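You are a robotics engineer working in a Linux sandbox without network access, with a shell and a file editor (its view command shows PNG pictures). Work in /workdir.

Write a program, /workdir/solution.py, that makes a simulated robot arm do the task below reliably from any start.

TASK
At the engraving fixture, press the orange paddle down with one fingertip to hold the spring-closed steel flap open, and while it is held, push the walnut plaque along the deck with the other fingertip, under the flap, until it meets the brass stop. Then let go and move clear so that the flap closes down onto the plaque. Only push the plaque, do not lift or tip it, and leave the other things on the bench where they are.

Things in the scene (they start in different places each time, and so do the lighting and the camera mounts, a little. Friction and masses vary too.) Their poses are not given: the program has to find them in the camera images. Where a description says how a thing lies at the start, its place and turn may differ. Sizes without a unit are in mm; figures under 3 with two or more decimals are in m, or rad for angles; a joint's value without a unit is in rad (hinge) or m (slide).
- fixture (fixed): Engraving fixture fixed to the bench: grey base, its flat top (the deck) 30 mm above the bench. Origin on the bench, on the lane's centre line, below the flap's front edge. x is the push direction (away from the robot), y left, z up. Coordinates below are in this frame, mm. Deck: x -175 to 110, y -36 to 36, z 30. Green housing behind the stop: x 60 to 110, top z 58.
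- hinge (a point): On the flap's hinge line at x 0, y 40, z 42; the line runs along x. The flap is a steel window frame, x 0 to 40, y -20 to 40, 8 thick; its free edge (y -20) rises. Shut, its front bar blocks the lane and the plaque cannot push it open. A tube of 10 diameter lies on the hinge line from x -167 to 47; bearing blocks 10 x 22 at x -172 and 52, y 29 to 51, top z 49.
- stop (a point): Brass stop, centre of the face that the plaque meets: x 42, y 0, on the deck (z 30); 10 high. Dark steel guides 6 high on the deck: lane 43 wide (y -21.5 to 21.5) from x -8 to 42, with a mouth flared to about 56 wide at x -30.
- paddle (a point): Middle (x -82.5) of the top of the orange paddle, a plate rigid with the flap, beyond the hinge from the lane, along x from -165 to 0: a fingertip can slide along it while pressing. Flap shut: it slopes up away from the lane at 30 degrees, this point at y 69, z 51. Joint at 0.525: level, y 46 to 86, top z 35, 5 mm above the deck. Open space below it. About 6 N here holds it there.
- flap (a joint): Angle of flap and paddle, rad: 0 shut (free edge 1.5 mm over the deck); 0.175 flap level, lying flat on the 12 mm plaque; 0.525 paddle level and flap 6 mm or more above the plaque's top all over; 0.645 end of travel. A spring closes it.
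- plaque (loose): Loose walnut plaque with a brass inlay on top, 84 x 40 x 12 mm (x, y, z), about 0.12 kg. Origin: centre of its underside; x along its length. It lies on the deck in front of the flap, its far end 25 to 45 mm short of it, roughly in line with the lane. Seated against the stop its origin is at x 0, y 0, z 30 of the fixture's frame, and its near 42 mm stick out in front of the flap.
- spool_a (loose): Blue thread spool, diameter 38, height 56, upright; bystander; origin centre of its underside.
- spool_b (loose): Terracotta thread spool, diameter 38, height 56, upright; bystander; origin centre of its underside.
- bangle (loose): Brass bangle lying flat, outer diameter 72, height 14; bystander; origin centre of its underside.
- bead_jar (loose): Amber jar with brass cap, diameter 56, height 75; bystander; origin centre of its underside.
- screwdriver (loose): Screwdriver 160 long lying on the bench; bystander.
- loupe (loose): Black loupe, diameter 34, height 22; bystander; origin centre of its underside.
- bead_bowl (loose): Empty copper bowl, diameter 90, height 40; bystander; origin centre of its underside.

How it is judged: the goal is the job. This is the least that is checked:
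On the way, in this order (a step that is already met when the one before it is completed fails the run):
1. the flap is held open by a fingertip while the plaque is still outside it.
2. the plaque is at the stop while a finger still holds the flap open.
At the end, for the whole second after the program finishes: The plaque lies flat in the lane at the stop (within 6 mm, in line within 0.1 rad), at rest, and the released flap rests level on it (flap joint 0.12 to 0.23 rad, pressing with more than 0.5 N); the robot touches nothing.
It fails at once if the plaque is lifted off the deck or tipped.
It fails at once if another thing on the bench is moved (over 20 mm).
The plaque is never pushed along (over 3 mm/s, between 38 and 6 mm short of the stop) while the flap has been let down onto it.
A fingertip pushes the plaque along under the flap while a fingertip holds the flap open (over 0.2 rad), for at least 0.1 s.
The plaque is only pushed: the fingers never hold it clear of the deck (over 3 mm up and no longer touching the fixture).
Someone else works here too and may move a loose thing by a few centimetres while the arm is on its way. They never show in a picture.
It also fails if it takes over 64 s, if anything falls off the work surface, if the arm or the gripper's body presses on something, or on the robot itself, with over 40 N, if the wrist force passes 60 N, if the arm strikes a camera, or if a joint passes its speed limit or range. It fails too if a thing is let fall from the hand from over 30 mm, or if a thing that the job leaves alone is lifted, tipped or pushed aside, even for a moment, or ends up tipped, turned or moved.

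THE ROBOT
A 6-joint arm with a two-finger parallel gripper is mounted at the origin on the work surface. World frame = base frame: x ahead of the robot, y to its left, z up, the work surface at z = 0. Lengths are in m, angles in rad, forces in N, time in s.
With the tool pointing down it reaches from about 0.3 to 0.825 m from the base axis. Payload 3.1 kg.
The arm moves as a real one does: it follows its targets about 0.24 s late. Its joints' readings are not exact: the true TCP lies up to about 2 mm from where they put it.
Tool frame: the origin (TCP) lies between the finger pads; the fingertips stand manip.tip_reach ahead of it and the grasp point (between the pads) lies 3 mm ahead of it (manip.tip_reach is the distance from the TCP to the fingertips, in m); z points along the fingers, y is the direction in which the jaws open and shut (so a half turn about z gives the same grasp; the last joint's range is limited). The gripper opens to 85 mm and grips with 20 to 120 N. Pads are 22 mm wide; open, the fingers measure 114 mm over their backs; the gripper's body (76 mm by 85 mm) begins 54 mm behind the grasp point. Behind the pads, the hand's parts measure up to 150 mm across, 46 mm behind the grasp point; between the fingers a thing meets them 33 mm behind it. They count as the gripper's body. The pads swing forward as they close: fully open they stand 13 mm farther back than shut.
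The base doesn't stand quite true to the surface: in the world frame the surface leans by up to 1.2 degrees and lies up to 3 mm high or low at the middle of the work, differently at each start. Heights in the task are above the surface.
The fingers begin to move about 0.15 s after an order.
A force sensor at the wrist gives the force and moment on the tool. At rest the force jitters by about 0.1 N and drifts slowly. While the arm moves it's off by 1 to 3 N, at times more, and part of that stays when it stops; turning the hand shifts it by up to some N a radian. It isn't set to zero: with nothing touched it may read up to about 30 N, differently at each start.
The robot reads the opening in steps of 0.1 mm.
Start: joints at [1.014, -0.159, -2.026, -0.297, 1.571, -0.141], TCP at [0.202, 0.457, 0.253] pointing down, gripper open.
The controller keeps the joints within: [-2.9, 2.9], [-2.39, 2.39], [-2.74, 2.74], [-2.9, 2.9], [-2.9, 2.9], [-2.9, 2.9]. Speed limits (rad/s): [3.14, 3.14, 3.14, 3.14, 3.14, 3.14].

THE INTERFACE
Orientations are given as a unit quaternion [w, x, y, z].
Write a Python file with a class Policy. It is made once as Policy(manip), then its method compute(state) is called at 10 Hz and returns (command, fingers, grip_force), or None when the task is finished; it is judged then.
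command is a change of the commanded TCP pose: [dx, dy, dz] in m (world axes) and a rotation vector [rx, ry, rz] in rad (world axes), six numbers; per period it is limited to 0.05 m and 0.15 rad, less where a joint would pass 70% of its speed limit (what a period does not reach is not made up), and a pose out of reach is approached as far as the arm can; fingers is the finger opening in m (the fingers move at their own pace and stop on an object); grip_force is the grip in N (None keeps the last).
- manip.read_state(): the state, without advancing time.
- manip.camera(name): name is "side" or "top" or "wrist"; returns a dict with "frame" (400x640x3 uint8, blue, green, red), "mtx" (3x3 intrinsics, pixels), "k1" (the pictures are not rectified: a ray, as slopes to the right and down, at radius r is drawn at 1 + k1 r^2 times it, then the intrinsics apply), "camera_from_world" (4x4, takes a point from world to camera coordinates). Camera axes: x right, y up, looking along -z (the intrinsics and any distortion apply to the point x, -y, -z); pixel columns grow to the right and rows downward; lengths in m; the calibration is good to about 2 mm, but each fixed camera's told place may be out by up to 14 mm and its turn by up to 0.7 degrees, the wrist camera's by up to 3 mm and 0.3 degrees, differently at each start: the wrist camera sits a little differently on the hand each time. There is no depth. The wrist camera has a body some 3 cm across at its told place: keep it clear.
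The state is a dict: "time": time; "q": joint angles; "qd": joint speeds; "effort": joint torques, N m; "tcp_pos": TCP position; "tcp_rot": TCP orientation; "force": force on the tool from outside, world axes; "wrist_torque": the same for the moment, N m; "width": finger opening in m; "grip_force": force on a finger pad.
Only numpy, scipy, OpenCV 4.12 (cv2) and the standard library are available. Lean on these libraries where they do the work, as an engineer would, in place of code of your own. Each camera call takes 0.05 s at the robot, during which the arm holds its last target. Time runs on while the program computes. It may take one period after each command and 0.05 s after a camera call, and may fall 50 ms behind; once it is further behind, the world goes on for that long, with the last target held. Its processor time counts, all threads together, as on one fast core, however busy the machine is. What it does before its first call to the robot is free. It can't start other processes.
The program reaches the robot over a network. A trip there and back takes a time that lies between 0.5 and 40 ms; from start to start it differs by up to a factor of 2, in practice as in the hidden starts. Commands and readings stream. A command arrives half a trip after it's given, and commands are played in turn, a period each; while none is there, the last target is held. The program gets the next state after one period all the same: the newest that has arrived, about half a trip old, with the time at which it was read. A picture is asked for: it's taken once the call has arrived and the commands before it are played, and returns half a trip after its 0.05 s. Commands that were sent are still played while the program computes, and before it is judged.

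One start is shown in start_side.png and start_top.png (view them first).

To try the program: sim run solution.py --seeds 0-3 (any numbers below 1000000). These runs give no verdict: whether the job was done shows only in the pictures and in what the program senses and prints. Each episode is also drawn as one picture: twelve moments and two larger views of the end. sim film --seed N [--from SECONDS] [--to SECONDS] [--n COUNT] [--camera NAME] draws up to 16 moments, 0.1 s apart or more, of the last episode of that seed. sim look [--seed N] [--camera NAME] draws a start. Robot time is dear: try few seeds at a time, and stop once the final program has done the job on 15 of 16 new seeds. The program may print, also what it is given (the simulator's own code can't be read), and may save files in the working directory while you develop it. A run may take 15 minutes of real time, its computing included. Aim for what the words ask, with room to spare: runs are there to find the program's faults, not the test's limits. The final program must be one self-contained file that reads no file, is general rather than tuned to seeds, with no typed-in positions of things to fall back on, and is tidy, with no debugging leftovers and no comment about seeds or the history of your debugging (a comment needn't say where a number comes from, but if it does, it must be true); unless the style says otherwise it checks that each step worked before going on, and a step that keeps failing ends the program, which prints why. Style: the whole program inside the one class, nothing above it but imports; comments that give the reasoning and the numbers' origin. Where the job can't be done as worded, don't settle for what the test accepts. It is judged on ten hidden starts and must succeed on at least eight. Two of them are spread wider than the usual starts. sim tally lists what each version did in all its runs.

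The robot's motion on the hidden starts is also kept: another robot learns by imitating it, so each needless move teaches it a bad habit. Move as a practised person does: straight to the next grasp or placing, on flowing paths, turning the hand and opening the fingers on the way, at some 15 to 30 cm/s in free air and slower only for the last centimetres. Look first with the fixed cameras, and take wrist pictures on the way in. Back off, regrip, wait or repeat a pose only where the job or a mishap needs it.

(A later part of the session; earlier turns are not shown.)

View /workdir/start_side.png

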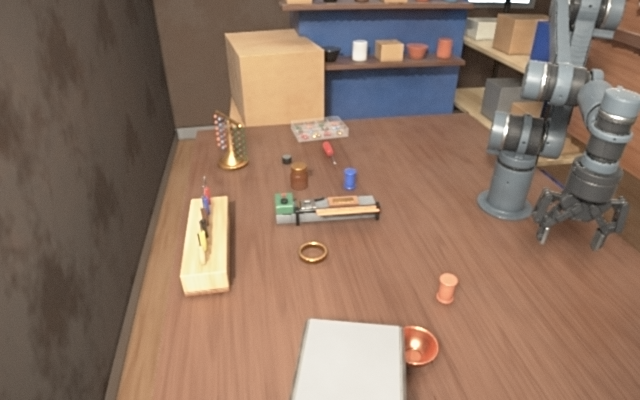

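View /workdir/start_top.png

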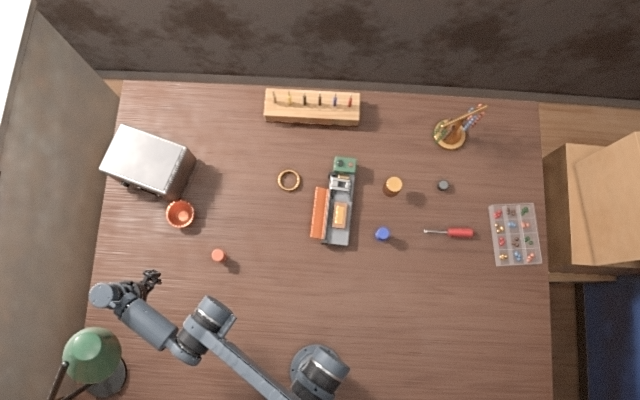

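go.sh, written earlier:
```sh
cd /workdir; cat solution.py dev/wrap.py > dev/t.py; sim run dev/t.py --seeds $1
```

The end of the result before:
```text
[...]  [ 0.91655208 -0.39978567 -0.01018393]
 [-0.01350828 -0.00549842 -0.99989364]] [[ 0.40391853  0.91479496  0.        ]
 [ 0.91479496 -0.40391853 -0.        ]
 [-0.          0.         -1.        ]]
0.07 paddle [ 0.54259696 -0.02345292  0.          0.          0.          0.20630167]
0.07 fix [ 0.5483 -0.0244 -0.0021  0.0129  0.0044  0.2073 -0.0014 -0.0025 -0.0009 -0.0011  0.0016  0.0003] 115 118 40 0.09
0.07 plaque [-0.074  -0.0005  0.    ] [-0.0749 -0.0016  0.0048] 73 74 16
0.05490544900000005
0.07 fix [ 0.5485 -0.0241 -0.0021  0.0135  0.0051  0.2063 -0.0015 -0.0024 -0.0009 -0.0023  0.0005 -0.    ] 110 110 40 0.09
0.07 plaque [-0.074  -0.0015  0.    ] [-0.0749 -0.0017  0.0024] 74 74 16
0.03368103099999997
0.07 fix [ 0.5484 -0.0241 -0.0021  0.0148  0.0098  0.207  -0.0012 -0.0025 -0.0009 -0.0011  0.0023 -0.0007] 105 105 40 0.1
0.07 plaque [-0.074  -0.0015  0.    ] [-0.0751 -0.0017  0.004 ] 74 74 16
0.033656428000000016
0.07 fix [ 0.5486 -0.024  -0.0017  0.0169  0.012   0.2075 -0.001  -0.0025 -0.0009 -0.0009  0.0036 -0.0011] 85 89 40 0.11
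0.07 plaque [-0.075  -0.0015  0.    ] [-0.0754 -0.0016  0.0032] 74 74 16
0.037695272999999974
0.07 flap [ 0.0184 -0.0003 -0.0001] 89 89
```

```bash
cd /workdir; bash dev/go.sh 1-2
```

```text
seed 1: ran (12.32 s, 0.07 s of it while the program computed)
  peaks (forces smoothed over 0.04 s; joint_speed as a share of its limit): {'wrist_N': 31.47, 'joint_speed': 0.24}
  printed:
    0.00 top [ 0.5329 -0.004   0.      0.      0.      0.2103]
    1.94 paddle [ 0.5426 -0.0233  0.      0.      0.      0.2126]
    1.94 fix [ 0.5468 -0.0261 -0.0036  0.0058  0.0085  0.2068 -0.0017 -0.0018  0.0008 -0.001   0.0011 -0.0002] 100 101 28 0.17
    1.94 plaque [-0.074  0.001  0.   ] [-0.0748 -0.0058  0.0071] 48 74 15
    2.43 fix [ 0.5496 -0.024  -0.0012  0.0073  0.0016  0.2101 -0.0006 -0.0018 -0.001  -0.0069  0.0053 -0.0026] 121 121 40 0.14
    2.43 plaque [-0.074 -0.001  0.   ] [-0.075  -0.0016  0.0032] 73 74 16
    2.73 fix [ 0.5493 -0.0237 -0.0014  0.0093  0.0043  0.2097 -0.0008 -0.0018 -0.0011 -0.0064  0.0041 -0.0031] 114 114 40 0.15
    2.73 plaque [-0.074  -0.0015  0.    ] [-0.0751 -0.0017  0.0061] 74 74 16
    3.22 fix [ 0.5489 -0.0235 -0.0016  0.0102  0.0078  0.21   -0.0009 -0.0021 -0.001  -0.0043  0.0032 -0.0039] 90 90 36 0.16
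    3.22 plaque [-0.074 -0.002  0.   ] [-0.0753 -0.002   0.0062] 72 74 16
    5.02 tip [-0.1339 -0.0018  0.0369] [-0.1343 -0.0022  0.036 ]
    5.02 flap [ 0.5196 -0.     -0.0004] 38 38
    5.02 plaque [-0.075 -0.002  0.   ] [-0.0759 -0.002   0.0013] 73 74 16
    8.52 tip [-0.0527  0.0001  0.0357] [-0.051  0.     0.036]
    8.52 flap [ 0.5994 -0.0003  0.0009] 29 29
    8.52 plaque [0. 0. 0.] [-0.0005 -0.0005  0.0083] 19 24 3
    10.91 flap [0.1999 0.0001 0.0003] 51 51
    10.91 plaque [0. 0. 0.] [-0.0002  0.     -0.0031] 38 38 16
    /workdir/dev/logs/000.pkl max cpu 0.159
seed 2: ran (12.2 s, 0.06 s of it while the program computed)
  peaks (forces smoothed over 0.04 s; joint_speed as a share of its limit): {'wrist_N': 38.33, 'joint_speed': 0.24}
  printed:
    0.00 top [ 0.5832 -0.0361  0.      0.      0.     -0.2522]
    1.90 paddle [ 0.5611 -0.0416  0.      0.      0.     -0.2717]
    1.90 fix [ 0.5648 -0.0404 -0.0026  0.0094 -0.0045 -0.2593  0.001  -0.0029 -0.0008 -0.0003 -0.0014 -0.001 ] 108 117 33 0.24
    1.90 plaque [-0.078  0.003  0.   ] [-0.0775  0.0052  0.005 ] 38 74 16
    2.28 fix [ 0.5687 -0.0389 -0.0016  0.0117 -0.0176 -0.2516  0.0015 -0.0025 -0.0016 -0.0075  0.0012 -0.007 ] 113 113 39 0.22
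    2.28 plaque [-0.077   0.0015  0.    ] [-0.0777  0.0015 -0.0181] 36 74 11
    2.67 fix [ 0.5689 -0.0385 -0.0018  0.015  -0.0201 -0.2527  0.001  -0.0022 -0.002  -0.0099 -0.0018 -0.0065] 99 116 40 0.24
    2.67 plaque [-0.077   0.0005  0.    ] [-0.0772  0.001   0.0273] 74 74 16
    3.15 fix [ 0.5686 -0.0381 -0.0021  0.0164 -0.0159 -0.2524  0.0009 -0.0023 -0.002  -0.0086 -0.0025 -0.0073] 91 93 40 0.26
    3.15 plaque [-0.0779  0.0004  0.0286] [-0.0777  0.0007  0.0265] 71 74 15
    4.93 tip [-0.1369  0.0006  0.0368] [-0.1367 -0.0004  0.036 ]
    4.93 flap [ 0.5682 -0.     -0.0002] 36 62
    4.93 plaque [-0.0778  0.0001  0.0294] [-0.0789 -0.0002  0.0257] 42 61 3
    8.42 tip [-0.0536  0.0006  0.0355] [-0.051  0.     0.036]
    8.42 flap [ 0.6057 -0.0013  0.0007] 31 31
    8.42 plaque [0. 0. 0.] [-0.0003  0.0003  0.044 ] 14 24 3
    10.80 flap [ 0.1055 -0.0004  0.0005] 50 50
    10.80 plaque [0. 0. 0.] [0.0006 0.     0.0284] 37 38 16
    /workdir/dev/logs/001.pkl max cpu 0.154
seed 1 drawn, picture: /workdir/pics/film_4_1.png
seed 2 drawn, picture: /workdir/pics/film_4_2.png
2 run
```

View /workdir/pics/film_4_2.png

```bash
cd /workdir; cat > dev/show.py <<'E'
import pickle,sys,numpy as np,cv2
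np.set_printoptions(suppress=True,linewidth=200,precision=1,floatmode='fixed')
for n in sys.argv[1:]:
    log,shots=pickle.load(open('dev/logs/%03d.pkl'%int(n),'rb'))
    for i,l in enumerate(log):
        s=l['st'];print('%.2f'%s['time'],'*' if any(x[3]==i for x in shots) else ' ','cmd',l['pos']*1e3,'err',(s['tcp_pos']-l['pos'])*1e3,'tip',l['tip']*1e3,'F',l['f']-log[0]['f'],'w %.1f g %.1f'%(s['width']*1e3,s['grip_force']),'%.0f'%(l['cpu']*1e3))
    im=[x[1]['frame'] for x in shots if x[0]=='wrist'][1:]
    while len(im)%3: im.append(im[0]*0)
    cv2.imwrite('m.png',np.vstack([np.hstack(im[i:i+3]) for i in range(0,len(im),3)]))
E
python3 dev/show.py 0 1
```

View /workdir/m.png

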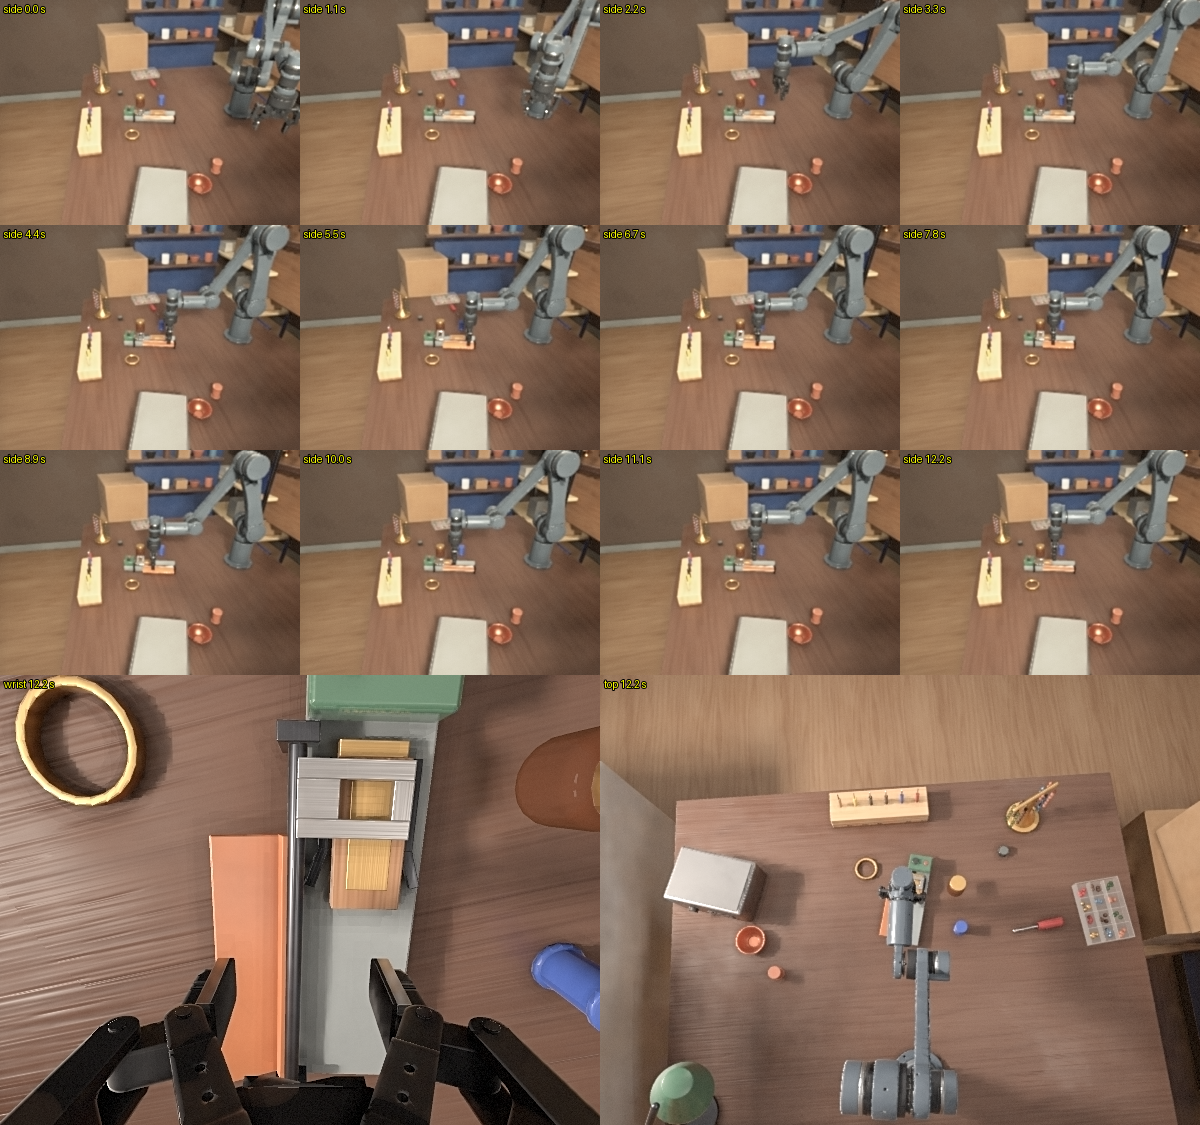

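```text
0.00 * cmd [204.3 451.5 253.0] err [-7.1  4.1 -4.9] tip [-232.4  485.0  231.5] F [0.0 0.0 0.0] w 85.4 g 0.0 159
0.34   cmd [208.9 440.3 252.9] err [-11.7  15.3  -4.8] tip [-232.4  485.0  231.5] F [ 0.2 -0.1  0.2] w 85.4 g 0.0 0
0.44   cmd [215.9 423.5 252.8] err [-18.5  32.0  -4.1] tip [-232.3  484.9  232.1] F [-0.6  0.4 -0.5] w 84.9 g 0.0 0
0.54   cmd [225.1 401.2 252.6] err [-25.0  52.1  -0.8] tip [-230.1  482.2  235.2] F [0.4 1.3 0.9] w 72.1 g 0.0 0
0.64   cmd [235.8 375.3 252.1] err [-30.9  70.3   0.7] tip [-227.0  473.7  236.2] F [-0.2  0.8 -1.0] w 61.2 g 0.0 0
0.74   cmd [246.5 349.4 251.5] err [-34.7  83.6   2.6] tip [-222.8  459.9  237.5] F [ 0.2  1.6 -1.2] w 61.1 g 0.0 0
0.84   cmd [257.3 323.5 250.5] err [-37.3  91.3   3.6] tip [-218.7  440.4  237.5] F [-0.5  0.8  0.5] w 61.1 g 0.0 0
0.94   cmd [268.0 297.5 249.3] err [-38.4  95.2   4.9] tip [-213.8  416.8  237.6] F [-0.4  1.5 -0.2] w 61.1 g 0.0 0
1.04   cmd [278.7 271.6 247.8] err [-38.7  96.9   6.2] tip [-208.7  390.9  237.4] F [-0.7 -0.1  2.0] w 61.1 g 0.0 0
1.14   cmd [289.4 245.7 245.8] err [-38.7  97.6   7.5] tip [-203.5  364.1  236.8] F [-1.7  0.8 -1.6] w 61.1 g 0.0 0
1.24   cmd [300.1 219.9 243.5] err [-38.6  97.8   8.9] tip [-198.3  336.8  235.8] F [-0.4  0.2 -0.4] w 61.1 g 0.0 0
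1.34   cmd [310.8 194.1 240.5] err [-38.5  97.9  10.5] tip [-193.1  309.4  234.4] F [1.0 0.0 1.2] w 61.1 g 0.0 0
1.44   cmd [321.4 168.4 236.9] err [-38.3  97.8  12.4] tip [-187.9  281.9  232.7] F [ 3.1  0.6 -1.4] w 61.1 g 0.0 1
1.54   cmd [332.0 142.9 232.4] err [-38.1  97.6  14.8] tip [-182.7  254.5  230.6] F [-0.2  0.4  0.6] w 61.1 g 0.0 0
1.64   cmd [342.5 117.5 226.8] err [-37.9  97.3  17.7] tip [-177.6  227.1  227.9] F [-1.3  3.2 -1.0] w 61.1 g 0.0 0
1.74   cmd [352.9  92.5 219.6] err [-37.6  96.7  21.7] tip [-172.5  199.8  224.7] F [-1.6  1.0 -1.0] w 61.1 g 0.0 0
1.84   cmd [363.0  68.1 210.2] err [-38.1  95.3  25.8] tip [-168.6  172.6  219.5] F [-0.2  0.8  3.0] w 61.1 g 0.0 2
1.94 * cmd [379.1  36.8 198.1] err [-43.9 101.2  32.9] tip [-175.4  170.9  215.4] F [ 2.5  1.6 -1.1] w 61.1 g 0.0 81
2.13   cmd [390.8  13.7 184.6] err [-36.6  77.2  35.1] tip [-166.3  120.8  204.4] F [-2.0  2.8 -1.0] w 61.1 g 0.0 0
2.23   cmd [398.9  -2.5 170.0] err [-37.3  76.1  44.7] tip [-162.6  102.4  199.6] F [ 1.5 -0.1 -0.2] w 61.1 g 0.0 0
2.33   cmd [404.1 -12.9 155.4] err [-32.2  67.1  51.4] tip [-156.5   81.3  191.8] F [-0.5 -0.0  1.1] w 61.1 g 0.0 0
2.43 * cmd [407.6 -16.8 142.1] err [-24.6  47.8  53.7] tip [-151.8   55.5  179.5] F [-2.4 -1.7  0.2] w 61.1 g 0.0 48
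2.62   cmd [409.6 -18.8 130.1] err [-12.2  15.3  40.7] tip [-144.9   18.6  154.7] F [-0.7  0.4  0.7] w 61.1 g 0.0 0
2.73 * cmd [410.7 -19.8 119.6] err [-9.2  7.8 42.7] tip [-142.9    9.2  146.1] F [-1.2 -1.2  1.0] w 61.1 g 0.0 47
2.92   cmd [411.2 -20.3 110.5] err [-4.8 -0.4 32.4] tip [-139.8   -0.5  126.7] F [-1.9 -0.2 -0.7] w 61.1 g 0.0 0
3.02   cmd [411.5 -20.5 102.6] err [-3.4 -2.1 33.6] tip [-138.4   -2.8  120.1] F [-1.0  0.0  0.3] w 61.1 g 0.0 0
3.12   cmd [411.7 -20.5  95.7] err [-2.4 -3.3 32.5] tip [-137.5   -4.3  112.2] F [-0.5 -0.4  0.4] w 61.1 g 0.0 0
3.22 * cmd [411.7 -20.6  89.9] err [-1.6 -4.1 29.7] tip [-136.9   -5.5  103.4] F [-0.5  0.3 -0.4] w 61.1 g 0.0 48
3.42   cmd [411.6 -20.6  84.9] err [-0.8 -4.5 19.7] tip [-136.2   -6.3   88.3] F [-0.3  0.3  0.5] w 61.1 g 0.0 0
3.52   cmd [411.6 -20.6  82.3] err [-0.2 -4.0 17.8] tip [-135.4   -5.9   83.7] F [-2.2  0.7  0.3] w 61.1 g 0.0 0
3.62   cmd [411.6 -20.6  81.5] err [-0.1 -3.5 13.3] tip [-135.2   -5.5   78.5] F [-0.9 -0.3 -0.8] w 61.1 g 0.0 0
3.72   cmd [411.6 -20.6  79.2] err [-0.1 -2.3 10.4] tip [-135.0   -4.4   73.3] F [-1.1  0.3 -0.2] w 61.1 g 0.0 1
3.82   cmd [411.5 -20.5  75.9] err [-0.2 -1.3  9.9] tip [-134.8   -3.3   69.4] F [-0.6  0.4 -0.6] w 61.1 g 0.0 0
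3.92   cmd [411.5 -20.5  71.8] err [ 0.0 -0.6 11.6] tip [-134.5   -2.7   67.0] F [-1.7  0.6 -0.2] w 61.1 g 0.0 0
4.02   cmd [411.4 -20.5  67.3] err [ 0.2 -0.2 13.7] tip [-134.3   -2.3   64.7] F [-1.5  0.5 -0.1] w 61.1 g 0.0 0
4.12   cmd [411.4 -20.4  62.9] err [ 0.2  0.1 15.3] tip [-134.2   -2.0   61.8] F [-0.7  0.0  0.4] w 61.1 g 0.0 0
4.22   cmd [411.4 -20.4  58.8] err [ 0.2  0.2 15.8] tip [-134.2   -1.9   58.3] F [-1.3 -0.4  0.0] w 61.1 g 0.0 0
4.32   cmd [411.3 -20.4  55.5] err [ 0.2  0.3 15.1] tip [-134.2   -1.8   54.2] F [-0.8 -0.1  0.0] w 61.1 g 0.0 0
4.42   cmd [411.3 -20.3  53.2] err [ 0.4  0.5 13.4] tip [-133.9   -1.7   50.2] F [-2.1 -0.0  3.0] w 61.1 g 1.0 0
4.52   cmd [411.3 -20.3  52.3] err [ 0.4  1.0 10.0] tip [-133.8   -1.2   46.0] F [-2.3  0.8  3.3] w 61.1 g 1.3 0
4.62   cmd [411.3 -20.3  52.3] err [0.3 1.2 6.4] tip [-133.8   -1.1   42.4] F [-2.8  0.6  3.9] w 61.1 g 1.6 0
4.72   cmd [411.3 -20.3  52.3] err [0.3 1.0 3.7] tip [-133.8   -1.3   39.7] F [-2.5  0.2  3.8] w 61.1 g 1.9 0
4.82   cmd [411.3 -20.3  52.3] err [0.3 0.7 2.0] tip [-133.9   -1.5   38.0] F [-2.0  0.7  4.1] w 61.1 g 2.0 0
4.92   cmd [411.3 -20.3  52.3] err [0.3 0.6 1.2] tip [-133.9   -1.7   37.2] F [-2.1  0.2  4.4] w 61.1 g 2.2 0
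5.02 * cmd [411.9 -20.2  52.3] err [-0.3  0.4  0.9] tip [-133.9   -1.8   36.9] F [-2.2 -0.0  5.0] w 61.1 g 2.3 55
5.22   cmd [413.4 -19.8  52.3] err [-1.9 -0.1  0.6] tip [-134.0   -1.8   36.6] F [-1.6  0.2  5.3] w 61.1 g 2.4 0
5.32   cmd [415.9 -19.2  52.3] err [-4.4 -0.7  0.6] tip [-134.0   -1.8   36.6] F [-1.4 -0.0  5.7] w 61.1 g 2.4 0
5.42   cmd [419.2 -18.4  52.3] err [-7.7 -1.5  0.4] tip [-134.0   -1.9   36.3] F [-0.0 -1.3  5.7] w 61.1 g 2.7 0
5.52   cmd [423.2 -17.5  52.2] err [-11.9  -2.7  -0.4] tip [-134.3   -2.0   35.5] F [ 2.5 -2.6  6.7] w 61.1 g 3.1 0
5.62   cmd [427.7 -16.3  52.2] err [-16.0  -3.9  -1.3] tip [-133.8   -2.2   34.6] F [-4.3 -2.5  7.4] w 61.1 g 3.5 0
5.72   cmd [432.7 -15.1  52.2] err [-19.4  -4.3  -2.1] tip [-132.1   -1.8   33.7] F [-8.3 -0.9  7.1] w 61.1 g 3.7 0
5.82   cmd [438.1 -13.8  52.1] err [-21.7  -4.6  -2.3] tip [-128.9   -1.4   33.5] F [-10.7   0.6   9.2] w 61.1 g 4.8 0
5.92   cmd [443.7 -12.5  52.1] err [-23.1  -4.8  -2.2] tip [-124.5   -1.2   33.6] F [-8.0  1.5  5.8] w 61.1 g 3.4 0
6.02   cmd [449.4 -11.1  52.0] err [-24.0  -5.0  -2.1] tip [-119.7   -1.1   33.7] F [-6.3  1.3  5.3] w 61.1 g 2.8 0
6.12   cmd [455.0  -9.7  52.0] err [-24.7  -5.2  -2.1] tip [-114.5   -0.9   33.7] F [-6.2  1.2  5.3] w 61.1 g 2.8 0
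6.22   cmd [460.6  -8.4  52.0] err [-25.0  -5.3  -2.2] tip [-109.1   -0.8   33.6] F [-6.4  1.5  6.2] w 61.1 g 2.8 0
6.32   cmd [466.0  -7.1  51.9] err [-24.8  -5.3  -2.2] tip [-103.4   -0.6   33.6] F [-6.7  0.9  4.6] w 61.1 g 2.7 0
6.42   cmd [471.0  -5.8  51.9] err [-24.2  -5.2  -2.3] tip [-97.7  -0.5  33.5] F [-6.0  1.2  5.6] w 61.1 g 2.7 1
6.52   cmd [475.5  -4.7  51.8] err [-23.2  -4.9  -2.3] tip [-92.0  -0.4  33.5] F [-6.3  0.2  5.1] w 61.1 g 2.7 0
6.62   cmd [479.5  -3.8  51.8] err [-21.3  -4.6  -2.1] tip [-85.9  -0.3  33.7] F [-6.1  1.2  4.0] w 61.1 g 2.6 1
6.72   cmd [482.8  -3.0  51.8] err [-18.0  -3.9  -1.1] tip [-79.1  -0.2  34.8] F [-6.7 -0.5  5.0] w 61.1 g 2.4 1
6.82   cmd [485.3  -2.4  51.8] err [-14.8  -3.3  -0.5] tip [-73.3  -0.2  35.4] F [-5.3  0.9  3.2] w 61.1 g 2.4 0
6.92   cmd [486.9  -2.0  51.8] err [-11.5  -2.6  -0.1] tip [-68.3  -0.1  35.8] F [-6.0  0.9  3.9] w 61.1 g 2.3 0
7.02   cmd [487.4  -1.9  51.7] err [-8.0 -1.8  0.1] tip [-64.2  -0.0  36.0] F [-5.2 -0.2  4.3] w 61.1 g 2.3 1
7.12   cmd [487.6  -1.8  51.7] err [-5.0 -1.0  0.2] tip [-60.9   0.1  36.2] F [-5.8  1.0  4.6] w 61.1 g 2.2 0
7.22   cmd [487.9  -1.7  51.7] err [-3.1 -0.5  0.2] tip [-58.6   0.2  36.2] F [-5.1  0.3  3.9] w 61.1 g 2.2 0
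7.32   cmd [488.5  -1.6  51.7] err [-2.3 -0.2  0.3] tip [-57.2   0.3  36.2] F [-5.6 -0.3  4.4] w 61.1 g 2.2 0
7.42   cmd [489.1  -1.5  51.7] err [-2.2 -0.1  0.3] tip [-56.4   0.3  36.2] F [-5.6 -0.2  4.1] w 61.1 g 2.2 0
7.52   cmd [489.9  -1.3  51.7] err [-2.4 -0.2  0.3] tip [-55.9   0.3  36.3] F [-5.7  0.1  4.4] w 61.1 g 2.2 0
7.62   cmd [490.6  -1.2  51.7] err [-2.6 -0.1  0.3] tip [-55.3   0.4  36.3] F [-5.6  0.3  3.7] w 61.1 g 2.2 0
7.72   cmd [491.3  -1.0  51.7] err [-2.6 -0.1  0.3] tip [-54.7   0.4  36.3] F [-5.0  0.0  4.4] w 61.1 g 2.2 0
7.82   cmd [491.8  -0.9  51.7] err [-2.5 -0.1  0.3] tip [-54.0   0.4  36.3] F [-5.3  0.1  4.8] w 61.1 g 2.1 0
7.92   cmd [492.2  -0.8  51.7] err [-2.4 -0.1  0.2] tip [-53.6   0.4  36.1] F [-9.7  0.5  7.2] w 61.1 g 4.4 0
8.02   cmd [492.3  -0.8  51.7] err [-2.2 -0.2  0.1] tip [-53.2   0.3  36.0] F [-12.5   1.0  10.3] w 61.1 g 6.0 0
8.12   cmd [492.3  -0.8  51.7] err [-2.0 -0.2 -0.1] tip [-53.0   0.2  35.9] F [-17.8   2.0  14.3] w 61.1 g 8.7 0
8.22   cmd [492.3  -0.8  51.7] err [-1.8 -0.2 -0.2] tip [-52.8   0.2  35.8] F [-21.3   3.0  16.8] w 61.1 g 10.5 0
8.32   cmd [492.3  -0.8  51.7] err [-1.8 -0.3 -0.3] tip [-52.8   0.1  35.7] F [-23.9   3.2  18.7] w 61.1 g 11.6 0
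8.42   cmd [492.3  -0.8  51.7] err [-1.7 -0.2 -0.3] tip [-52.7   0.1  35.7] F [-24.8   3.4  19.8] w 61.1 g 11.9 1
8.52 * cmd [491.4  -1.0  51.7] err [-0.8 -0.1 -0.3] tip [-52.7   0.1  35.7] F [-25.4   3.6  20.1] w 61.1 g 12.2 61
8.71   cmd [489.4  -1.4  51.7] err [ 1.2  0.4 -0.3] tip [-52.7   0.1  35.7] F [-25.6   3.5  20.1] w 61.1 g 12.3 0
8.81   cmd [487.4  -1.9  51.7] err [ 3.2  0.8 -0.3] tip [-52.7   0.1  35.7] F [-25.4   3.8  20.2] w 61.1 g 12.3 0
8.91   cmd [486.4  -2.1  51.8] err [ 4.2  1.0 -0.4] tip [-52.7   0.1  35.7] F [-25.6   3.6  20.0] w 61.1 g 12.3 0
9.01   cmd [486.4  -2.1  52.5] err [ 4.1  1.0 -1.1] tip [-52.7   0.1  35.7] F [-25.7   3.6  20.2] w 61.1 g 12.3 0
9.11   cmd [486.5  -2.1  54.7] err [ 3.9  1.1 -3.1] tip [-52.9   0.2  35.9] F [-13.6  -0.5  12.7] w 61.1 g 9.2 0
9.21   cmd [486.5  -2.1  58.0] err [ 3.6  1.3 -6.0] tip [-53.2   0.4  36.2] F [-3.4 -3.0  6.0] w 61.1 g 4.9 0
9.31   cmd [486.5  -2.1  62.3] err [ 3.3  1.6 -9.6] tip [-53.4   0.8  37.0] F [ 0.2 -1.6  3.2] w 61.1 g 2.9 0
9.41   cmd [486.6  -2.2  67.3] err [  2.8   2.1 -12.5] tip [-53.7   1.3  39.0] F [ 1.1 -0.5  2.2] w 61.1 g 1.7 0
9.51   cmd [486.6  -2.2  72.9] err [  1.8   2.4 -15.7] tip [-54.7   1.8  41.4] F [ 1.0 -0.8  2.4] w 61.1 g 1.4 0
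9.61   cmd [486.7  -2.3  78.8] err [  0.8   2.3 -18.5] tip [-55.6   1.9  44.5] F [ 0.4 -0.1  2.1] w 61.1 g 1.0 0
9.71   cmd [486.8  -2.3  84.7] err [ -0.4   2.1 -20.8] tip [-56.8   1.9  48.1] F [-0.6  0.1  1.0] w 61.1 g 0.0 0
9.81   cmd [486.8  -2.4  90.6] err [ -2.1   1.8 -23.1] tip [-58.5   2.0  51.8] F [-0.9 -0.7  1.0] w 61.1 g 0.0 0
9.91   cmd [486.9  -2.4  96.2] err [ -3.5   1.6 -24.3] tip [-59.9   2.1  56.1] F [-1.9  0.3 -0.7] w 61.1 g 0.0 1
10.01   cmd [486.9  -2.5 101.2] err [ -2.5   1.3 -22.6] tip [-59.0   1.5  62.8] F [-0.8  0.2  0.2] w 61.1 g 0.0 0
10.11   cmd [487.0  -2.5 105.5] err [ -1.5   0.9 -20.1] tip [-58.1   1.0  69.6] F [-1.1  0.2  0.7] w 61.1 g 0.0 0
10.21   cmd [487.0  -2.5 108.8] err [ -0.9   0.8 -17.3] tip [-57.6   0.8  75.8] F [-1.0 -0.4  0.7] w 61.1 g 0.0 0
10.31   cmd [487.0  -2.6 111.0] err [ -0.6   0.6 -13.9] tip [-57.3   0.6  81.3] F [-0.3 -0.6  0.1] w 61.1 g 0.0 0
10.41   cmd [487.0  -2.6 111.8] err [-0.3  0.6 -9.8] tip [-57.1   0.5  86.2] F [-1.1 -0.2  0.0] w 61.1 g 0.0 0
10.51   cmd [487.0  -2.6 111.8] err [-0.2  0.5 -5.8] tip [-57.1   0.5  90.2] F [-0.5 -0.4 -0.1] w 61.1 g 0.0 0
10.61   cmd [487.0  -2.6 111.8] err [-0.1  0.5 -2.9] tip [-57.0   0.4  93.1] F [-0.5 -0.0 -0.5] w 61.1 g 0.0 0
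10.71   cmd [487.0  -2.6 111.8] err [-0.1  0.4 -1.2] tip [-57.0   0.4  94.8] F [-1.1 -0.1  0.2] w 61.1 g 0.0 0
10.81   cmd [487.0  -2.6 111.8] err [-0.2  0.4 -0.4] tip [-57.1   0.4  95.5] F [-1.3  0.1 -0.1] w 61.1 g 0.0 0
10.91 * cmd [487.0  -2.6 111.8] err [-0.2  0.4 -0.1] tip [-57.1   0.5  95.9] F [-0.7  0.1  0.1] w 61.1 g 0.0 40
0.00 * cmd [205.1 451.9 253.0] err [-5.7  2.8 -4.9] tip [-494.1  345.0  231.5] F [0.0 0.0 0.0] w 85.4 g 0.0 154
0.30   cmd [211.3 441.5 252.9] err [-11.9  13.1  -4.8] tip [-494.1  345.0  231.5] F [ 0.2 -0.3 -0.1] w 85.4 g 0.0 0
0.40   cmd [220.7 426.0 252.8] err [-21.3  28.6  -4.0] tip [-494.1  344.9  232.2] F [-0.2 -0.1 -0.6] w 84.0 g 0.0 0
0.50   cmd [233.2 405.3 252.6] err [-32.5  48.0  -0.8] tip [-492.5  343.9  235.2] F [-0.0 -0.1  0.3] w 71.0 g 0.0 1
0.60   cmd [247.6 381.2 252.2] err [-41.1  64.7   0.6] tip [-485.0  338.3  236.2] F [-0.6  0.4 -0.4] w 61.1 g 0.0 0
0.70   cmd [262.1 357.2 251.5] err [-46.3  76.7   2.4] tip [-473.0  329.0  237.2] F [1.1 1.1 0.5] w 61.1 g 0.0 0
0.80   cmd [276.6 333.2 250.6] err [-49.5  83.6   3.6] tip [-457.9  315.3  237.6] F [-0.7  0.1  1.9] w 61.1 g 0.0 0
0.90   cmd [291.0 309.2 249.4] err [-51.0  87.0   4.7] tip [-440.1  298.5  237.4] F [ 1.2 -1.1  0.6] w 61.1 g 0.0 0
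1.00   cmd [305.5 285.1 247.8] err [-51.5  88.5   5.8] tip [-421.0  280.2  237.1] F [-0.1  0.9  1.4] w 61.1 g 0.0 0
1.10   cmd [320.0 261.1 245.9] err [-51.6  89.2   7.1] tip [-401.3  261.2  236.4] F [ 0.5 -0.4  0.7] w 61.1 g 0.0 0
1.20   cmd [334.4 237.2 243.6] err [-51.6  89.5   8.4] tip [-381.4  241.8  235.4] F [-1.3 -0.8 -0.3] w 61.1 g 0.0 0
1.30   cmd [348.8 213.2 240.7] err [-51.5  89.5   9.9] tip [-361.4  222.4  234.0] F [ 0.9 -2.2 -0.6] w 61.1 g 0.0 0
1.40   cmd [363.1 189.4 237.2] err [-51.3  89.5  11.8] tip [-341.4  202.9  232.3] F [ 1.9 -1.7 -2.3] w 61.1 g 0.0 0
1.50   cmd [377.4 165.7 232.8] err [-51.2  89.3  13.9] tip [-321.5  183.3  230.1] F [ 1.4 -1.0 -1.3] w 61.1 g 0.0 0
1.60   cmd [391.6 142.2 227.3] err [-51.9  88.6  15.8] tip [-302.4  163.2  226.5] F [ 0.0  1.5 -0.5] w 61.1 g 0.0 0
1.70   cmd [405.6 118.9 220.3] err [-51.9  88.0  19.7] tip [-282.9  143.6  223.4] F [ 0.7 -1.1 -1.6] w 61.1 g 0.0 0
1.80   cmd [419.3  96.2 211.1] err [-51.0  87.2  26.6] tip [-262.9  124.5  221.2] F [-0.5 -0.2 -0.3] w 61.1 g 0.0 0
1.90 * cmd [425.2  74.1 198.9] err [-42.7  85.9  34.2] tip [-226.6  114.7  218.7] F [-0.9 -1.5  3.0] w 61.1 g 0.0 80
2.08   cmd [430.5  56.9 185.0] err [-23.6  60.9  36.1] tip [-192.2   80.1  206.9] F [ 0.8 -0.1 -0.7] w 61.1 g 0.0 0
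2.18   cmd [434.5  44.8 170.1] err [-19.1  55.8  45.6] tip [-179.6   65.5  201.6] F [-0.7  4.3  0.3] w 61.1 g 0.0 0
2.28 * cmd [438.1  37.2 154.9] err [-16.9  49.1  52.0] tip [-170.3   52.5  194.0] F [ 1.6 -0.5 -0.1] w 61.1 g 0.0 54
2.47   cmd [440.1  32.9 140.8] err [-9.7 23.3 44.3] tip [-154.3   25.3  172.2] F [-0.8 -1.5 -1.4] w 61.1 g 0.0 0
2.57   cmd [441.2  30.5 128.2] err [-7.3 16.0 48.3] tip [-148.7   16.7  163.6] F [-0.5 -0.1  1.6] w 61.1 g 0.0 0
2.67 * cmd [442.4  29.2 117.2] err [-5.8 10.9 47.9] tip [-144.4   11.1  152.6] F [-2.1 -0.9 -0.4] w 61.1 g 0.0 42
2.85   cmd [443.0  28.6 107.7] err [-3.3  2.9 34.8] tip [-139.7    3.2  130.0] F [-1.6 -0.6 -0.9] w 61.1 g 0.0 0
2.95   cmd [443.3  28.3  99.6] err [-2.2  1.0 35.2] tip [-137.9    1.3  122.3] F [-0.7 -1.3  0.6] w 61.1 g 0.0 0
3.05   cmd [443.5  28.2  92.6] err [-1.4 -0.3 33.4] tip [-136.7   -0.0  113.5] F [-0.4 -1.9  0.5] w 61.1 g 0.0 1
3.15 * cmd [443.4  28.1  86.7] err [-0.5 -1.2 30.2] tip [-136.1   -1.0  104.1] F [ 0.3 -0.9  0.8] w 61.1 g 0.0 46
3.33   cmd [443.3  28.1  81.7] err [ 0.2 -2.1 20.7] tip [-135.5   -2.0   89.5] F [ 0.1 -1.4 -0.0] w 61.1 g 0.0 0
3.43   cmd [443.2  28.0  78.8] err [ 0.7 -1.8 18.5] tip [-135.2   -1.7   84.4] F [-0.8 -0.5  0.3] w 61.1 g 0.0 0
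3.53   cmd [443.2  28.0  78.0] err [ 0.6 -1.5 13.6] tip [-135.5   -1.6   78.7] F [ 0.5 -0.3  0.4] w 61.1 g 0.0 0
3.63   cmd [443.2  28.1  75.7] err [ 0.3 -1.3 10.5] tip [-135.9   -1.5   73.4] F [-0.7 -1.1  0.2] w 61.1 g 0.0 0
3.73   cmd [443.3  28.1  72.4] err [ 0.0 -1.2  9.9] tip [-136.2   -1.4   69.4] F [-0.8 -1.3 -0.1] w 61.1 g 0.0 0
3.83   cmd [443.4  28.2  68.3] err [-0.0 -1.1 11.5] tip [-136.3   -1.3   67.0] F [-1.1 -0.6  0.7] w 61.1 g 0.0 0
3.93   cmd [443.4  28.2  63.9] err [-0.1 -0.6 13.6] tip [-136.5   -0.8   64.6] F [-0.3 -0.4  0.6] w 61.1 g 0.0 0
4.03   cmd [443.5  28.3  59.4] err [-0.2 -0.2 15.0] tip [-136.6   -0.4   61.6] F [ 0.4 -1.0 -0.3] w 61.1 g 0.0 0
4.13   cmd [443.6  28.3  55.3] err [-0.3  0.0 15.4] tip [-136.7   -0.2   57.9] F [-0.9 -1.3  0.4] w 61.1 g 0.0 0
4.23   cmd [443.7  28.3  52.0] err [-0.1  0.4 15.0] tip [-136.6    0.2   54.1] F [-1.9 -0.5  2.6] w 61.1 g 0.8 0
4.33   cmd [443.7  28.4  49.7] err [ 0.1  1.3 13.3] tip [-136.7    1.1   50.1] F [ 0.2 -0.6  2.4] w 61.1 g 1.2 0
4.43   cmd [443.7  28.4  48.9] err [ 0.2  1.8 10.1] tip [-136.8    1.5   46.1] F [-0.3 -0.8  3.2] w 61.1 g 1.4 0
4.53   cmd [443.7  28.4  48.9] err [0.3 1.8 6.5] tip [-136.8    1.5   42.5] F [-1.0 -0.7  4.1] w 61.1 g 1.7 0
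4.63   cmd [443.7  28.4  48.9] err [0.2 1.6 3.7] tip [-136.9    1.2   39.7] F [ 0.2 -1.6  4.4] w 61.1 g 1.9 0
4.73   cmd [443.7  28.4  48.9] err [0.1 1.3 2.0] tip [-136.9    0.9   38.0] F [ 0.7 -1.5  5.0] w 61.1 g 2.2 1
4.83   cmd [443.7  28.4  48.9] err [0.1 1.2 1.2] tip [-136.9    0.7   37.2] F [ 0.3 -1.3  4.9] w 61.1 g 2.4 0
4.93 * cmd [444.3  28.2  48.9] err [-0.5  1.2  0.8] tip [-136.9    0.6   36.8] F [-0.2 -1.3  4.9] w 61.1 g 2.4 71
5.12   cmd [445.9  27.8  48.9] err [-2.2  1.5  0.4] tip [-136.9    0.4   36.4] F [-0.4 -0.8  4.7] w 61.1 g 2.4 0
5.22   cmd [448.5  27.2  48.9] err [-4.8  2.1  0.3] tip [-136.9    0.4   36.3] F [-0.4 -0.7  4.7] w 61.1 g 2.4 0
5.32   cmd [451.9  26.3  49.0] err [-8.2  2.8 -0.2] tip [-137.0    0.3   36.0] F [1.2 0.2 4.6] w 61.1 g 2.4 0
5.42   cmd [456.0  25.3  49.1] err [-12.5   3.6  -1.1] tip [-137.1   -0.1   35.1] F [0.0 0.3 5.5] w 61.1 g 2.6 0
5.52   cmd [460.6  24.1  49.1] err [-16.5   4.6  -2.2] tip [-136.5   -0.0   34.1] F [-12.4  -4.4  13.2] w 61.1 g 6.2 0
5.62   cmd [465.8  22.8  49.2] err [-20.0   6.1  -2.6] tip [-134.9    0.6   33.7] F [-19.4  -6.6  20.8] w 61.1 g 9.6 0
5.72   cmd [471.3  21.4  49.3] err [-21.8   7.5  -2.6] tip [-131.3    1.5   33.7] F [-16.0  -2.5  16.0] w 61.1 g 7.6 0
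5.82   cmd [477.0  20.0  49.4] err [-23.3   8.4  -2.7] tip [-127.1    2.0   33.6] F [-14.3  -0.6  12.8] w 61.1 g 6.5 0
5.92   cmd [482.9  18.5  49.5] err [-24.3   8.9  -2.8] tip [-122.2    2.3   33.6] F [-13.5  -0.5  11.9] w 61.1 g 5.8 0
6.02   cmd [488.7  17.1  49.6] err [-24.9   9.2  -2.8] tip [-116.8    2.5   33.5] F [-12.8   0.5  10.6] w 61.1 g 5.5 0
6.12   cmd [494.4  15.6  49.7] err [-25.2   9.3  -2.9] tip [-111.2    2.5   33.5] F [-12.4   0.3  10.2] w 61.1 g 5.3 0
6.22   cmd [499.9  14.2  49.8] err [-25.0   9.3  -3.0] tip [-105.3    2.5   33.4] F [-11.3   0.2   9.7] w 61.1 g 5.1 0
6.32   cmd [505.1  12.9  49.9] err [-24.4   9.1  -3.0] tip [-99.4   2.6  33.3] F [-11.0   0.3   9.2] w 61.1 g 4.8 0
6.42   cmd [509.8  11.7  49.9] err [-23.0   8.5  -2.9] tip [-93.1   2.4  33.4] F [-6.8  0.2  5.2] w 61.1 g 3.0 0
6.52   cmd [513.8  10.7  50.0] err [-21.4   7.9  -2.9] tip [-87.2   2.2  33.4] F [-6.3 -0.7  5.2] w 61.1 g 2.9 0
6.62   cmd [517.2   9.9  50.1] err [-19.5   7.4  -2.9] tip [-81.7   2.2  33.4] F [-6.4 -1.1  4.3] w 61.1 g 2.8 0
6.72   cmd [519.8   9.2  50.1] err [-17.2   6.7  -2.9] tip [-76.6   2.2  33.3] F [-4.8  0.6  3.3] w 61.1 g 2.5 0
6.82   cmd [521.4   8.8  50.1] err [-14.4   6.0  -2.9] tip [-72.1   2.2  33.3] F [-4.5  0.6  5.0] w 61.1 g 2.5 0
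6.92   cmd [522.0   8.7  50.1] err [-11.2   5.2  -2.9] tip [-68.2   2.2  33.3] F [-5.7 -0.4  5.1] w 61.1 g 2.5 0
7.02   cmd [522.1   8.6  50.1] err [-8.2  4.4 -2.8] tip [-65.0   2.2  33.3] F [-5.4 -0.3  4.6] w 61.1 g 2.5 0
7.12   cmd [522.5   8.5  50.2] err [-5.7  3.7 -2.2] tip [-62.0   2.1  33.8] F [-4.7  0.7  4.1] w 61.1 g 2.3 0
7.22   cmd [523.0   8.4  50.2] err [-3.8  2.8 -1.2] tip [-59.3   1.8  34.9] F [-5.0  0.9  3.9] w 61.1 g 2.2 0
7.32   cmd [523.7   8.2  50.2] err [-3.0  2.2 -0.5] tip [-57.7   1.4  35.5] F [-5.4  0.2  3.6] w 61.1 g 2.1 0
7.42   cmd [524.4   8.0  50.2] err [-2.7  1.8 -0.1] tip [-56.6   1.1  35.9] F [-4.3  0.8  3.5] w 61.1 g 2.1 0
7.52   cmd [525.1   7.9  50.2] err [-2.7  1.6  0.0] tip [-55.8   0.9  36.1] F [-4.6  0.7  3.4] w 61.1 g 2.1 0
7.62   cmd [525.8   7.7  50.2] err [-2.6  1.3  0.2] tip [-55.0   0.6  36.2] F [-4.5  0.3  4.0] w 61.1 g 2.1 0
7.72   cmd [526.3   7.5  50.2] err [-2.8  1.2 -0.0] tip [-54.5   0.5  36.0] F [-8.7 -0.0  6.2] w 61.1 g 4.1 1
7.82   cmd [526.7   7.5  50.2] err [-2.8  1.3 -0.1] tip [-54.1   0.6  36.0] F [-12.2  -0.1   9.6] w 61.1 g 5.7 0
7.92   cmd [526.8   7.4  50.2] err [-2.7  1.3 -0.3] tip [-53.9   0.6  35.8] F [-18.4  -0.6  14.5] w 61.1 g 8.9 0
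8.02   cmd [526.8   7.4  50.2] err [-2.5  1.3 -0.4] tip [-53.8   0.6  35.7] F [-23.1  -1.1  18.7] w 61.1 g 11.4 0
8.12   cmd [526.8   7.4  50.2] err [-2.4  1.3 -0.5] tip [-53.7   0.6  35.6] F [-26.6  -1.0  21.7] w 61.1 g 13.2 0
8.22   cmd [526.8   7.4  50.2] err [-2.4  1.2 -0.5] tip [-53.6   0.6  35.5] F [-28.7  -1.1  23.1] w 61.1 g 14.2 0
8.32   cmd [526.8   7.4  50.2] err [-2.3  1.2 -0.6] tip [-53.6   0.6  35.5] F [-29.7  -1.1  23.9] w 61.1 g 14.5 0
8.42 * cmd [525.9   7.7  50.2] err [-1.4  1.0 -0.5] tip [-53.6   0.6  35.5] F [-30.2  -1.1  24.3] w 61.1 g 14.6 61
8.60   cmd [523.9   8.2  50.2] err [ 0.6  0.5 -0.5] tip [-53.6   0.6  35.4] F [-30.3  -1.2  24.5] w 61.1 g 14.7 0
8.70   cmd [521.9   8.7  50.1] err [ 2.6 -0.0 -0.5] tip [-53.5   0.6  35.5] F [-30.3  -1.2  24.5] w 61.1 g 14.7 0
8.80   cmd [521.0   8.9  50.1] err [ 3.5 -0.3 -0.5] tip [-53.6   0.6  35.5] F [-30.4  -1.2  24.4] w 61.1 g 14.7 0
8.90   cmd [521.0   8.9  50.9] err [ 3.5 -0.2 -1.3] tip [-53.6   0.6  35.4] F [-30.2  -1.1  24.2] w 61.1 g 14.7 0
9.00   cmd [521.0   8.9  53.0] err [ 3.4 -0.2 -3.3] tip [-53.8   0.6  35.6] F [-18.6   0.8  18.4] w 61.1 g 11.1 0
9.10   cmd [520.9   8.8  56.4] err [ 3.2 -0.1 -6.3] tip [-53.9   0.6  35.9] F [-7.4  2.8  9.9] w 61.1 g 7.7 0
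9.20   cmd [520.8   8.8  60.7] err [  3.0  -0.1 -10.3] tip [-54.3   0.5  36.2] F [-1.5  2.6  2.4] w 61.1 g 3.7 0
9.30   cmd [520.7   8.7  65.7] err [  2.9  -0.2 -13.3] tip [-54.4   0.3  38.2] F [-0.5  1.3  2.1] w 61.1 g 1.6 0
9.40   cmd [520.6   8.7  71.2] err [  2.5  -0.3 -15.6] tip [-54.8   0.1  41.5] F [1.1 0.6 2.8] w 61.1 g 1.2 0
9.50   cmd [520.5   8.6  77.1] err [  1.6  -0.3 -18.0] tip [-55.6  -0.2  45.0] F [ 1.5 -1.4  1.4] w 61.1 g 1.0 0
9.60   cmd [520.4   8.5  83.1] err [  0.6  -0.3 -20.2] tip [-56.7  -0.5  48.8] F [-0.2 -1.6 -0.6] w 61.1 g 0.0 0
9.70   cmd [520.3   8.5  89.0] err [ -0.2  -0.1 -21.5] tip [-57.5  -0.5  53.4] F [ 0.4 -1.3  0.3] w 61.1 g 0.0 0
9.80   cmd [520.1   8.4  94.6] err [ -1.2   0.1 -22.2] tip [-58.5  -0.6  58.2] F [-0.3 -1.4 -0.3] w 61.1 g 0.0 0
9.90   cmd [520.0   8.3  99.6] err [ -2.4   0.3 -22.4] tip [-59.7  -0.7  63.1] F [-0.5 -1.3 -0.3] w 61.1 g 0.0 0
10.00   cmd [520.0   8.3 103.9] err [ -2.1   0.3 -20.7] tip [-59.4  -0.6  69.1] F [-1.4 -0.7  1.0] w 61.1 g 0.0 0
10.10   cmd [519.9   8.2 107.2] err [ -1.1   0.5 -17.4] tip [-58.4  -0.1  75.7] F [ 0.1 -1.2 -0.5] w 61.1 g 0.0 0
10.20   cmd [519.9   8.2 109.4] err [ -0.6   0.5 -13.8] tip [-57.9   0.2  81.5] F [-0.9 -1.6  0.1] w 61.1 g 0.0 0
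10.30   cmd [519.8   8.2 110.1] err [-0.3  0.6 -9.6] tip [-57.6   0.3  86.4] F [ 0.1 -1.1 -0.6] w 61.1 g 0.0 0
10.40   cmd [519.8   8.2 110.1] err [-0.2  0.6 -5.7] tip [-57.4   0.4  90.3] F [-1.1 -0.9 -0.0] w 61.1 g 0.0 0
10.50   cmd [519.8   8.2 110.1] err [-0.1  0.6 -2.8] tip [-57.3   0.5  93.2] F [-1.0 -0.9  0.1] w 61.1 g 0.0 0
10.60   cmd [519.8   8.2 110.1] err [-0.1  0.6 -1.1] tip [-57.3   0.6  94.9] F [-0.8 -0.9 -0.0] w 61.1 g 0.0 0
10.70   cmd [519.8   8.2 110.1] err [-0.2  0.6 -0.4] tip [-57.3   0.6  95.6] F [-0.2 -0.1 -0.1] w 61.1 g 0.0 0
10.80 * cmd [519.8   8.2 110.1] err [-0.2  0.7 -0.1] tip [-57.3   0.6  95.9] F [-0.4 -0.8  0.2] w 61.1 g 0.0 36
```

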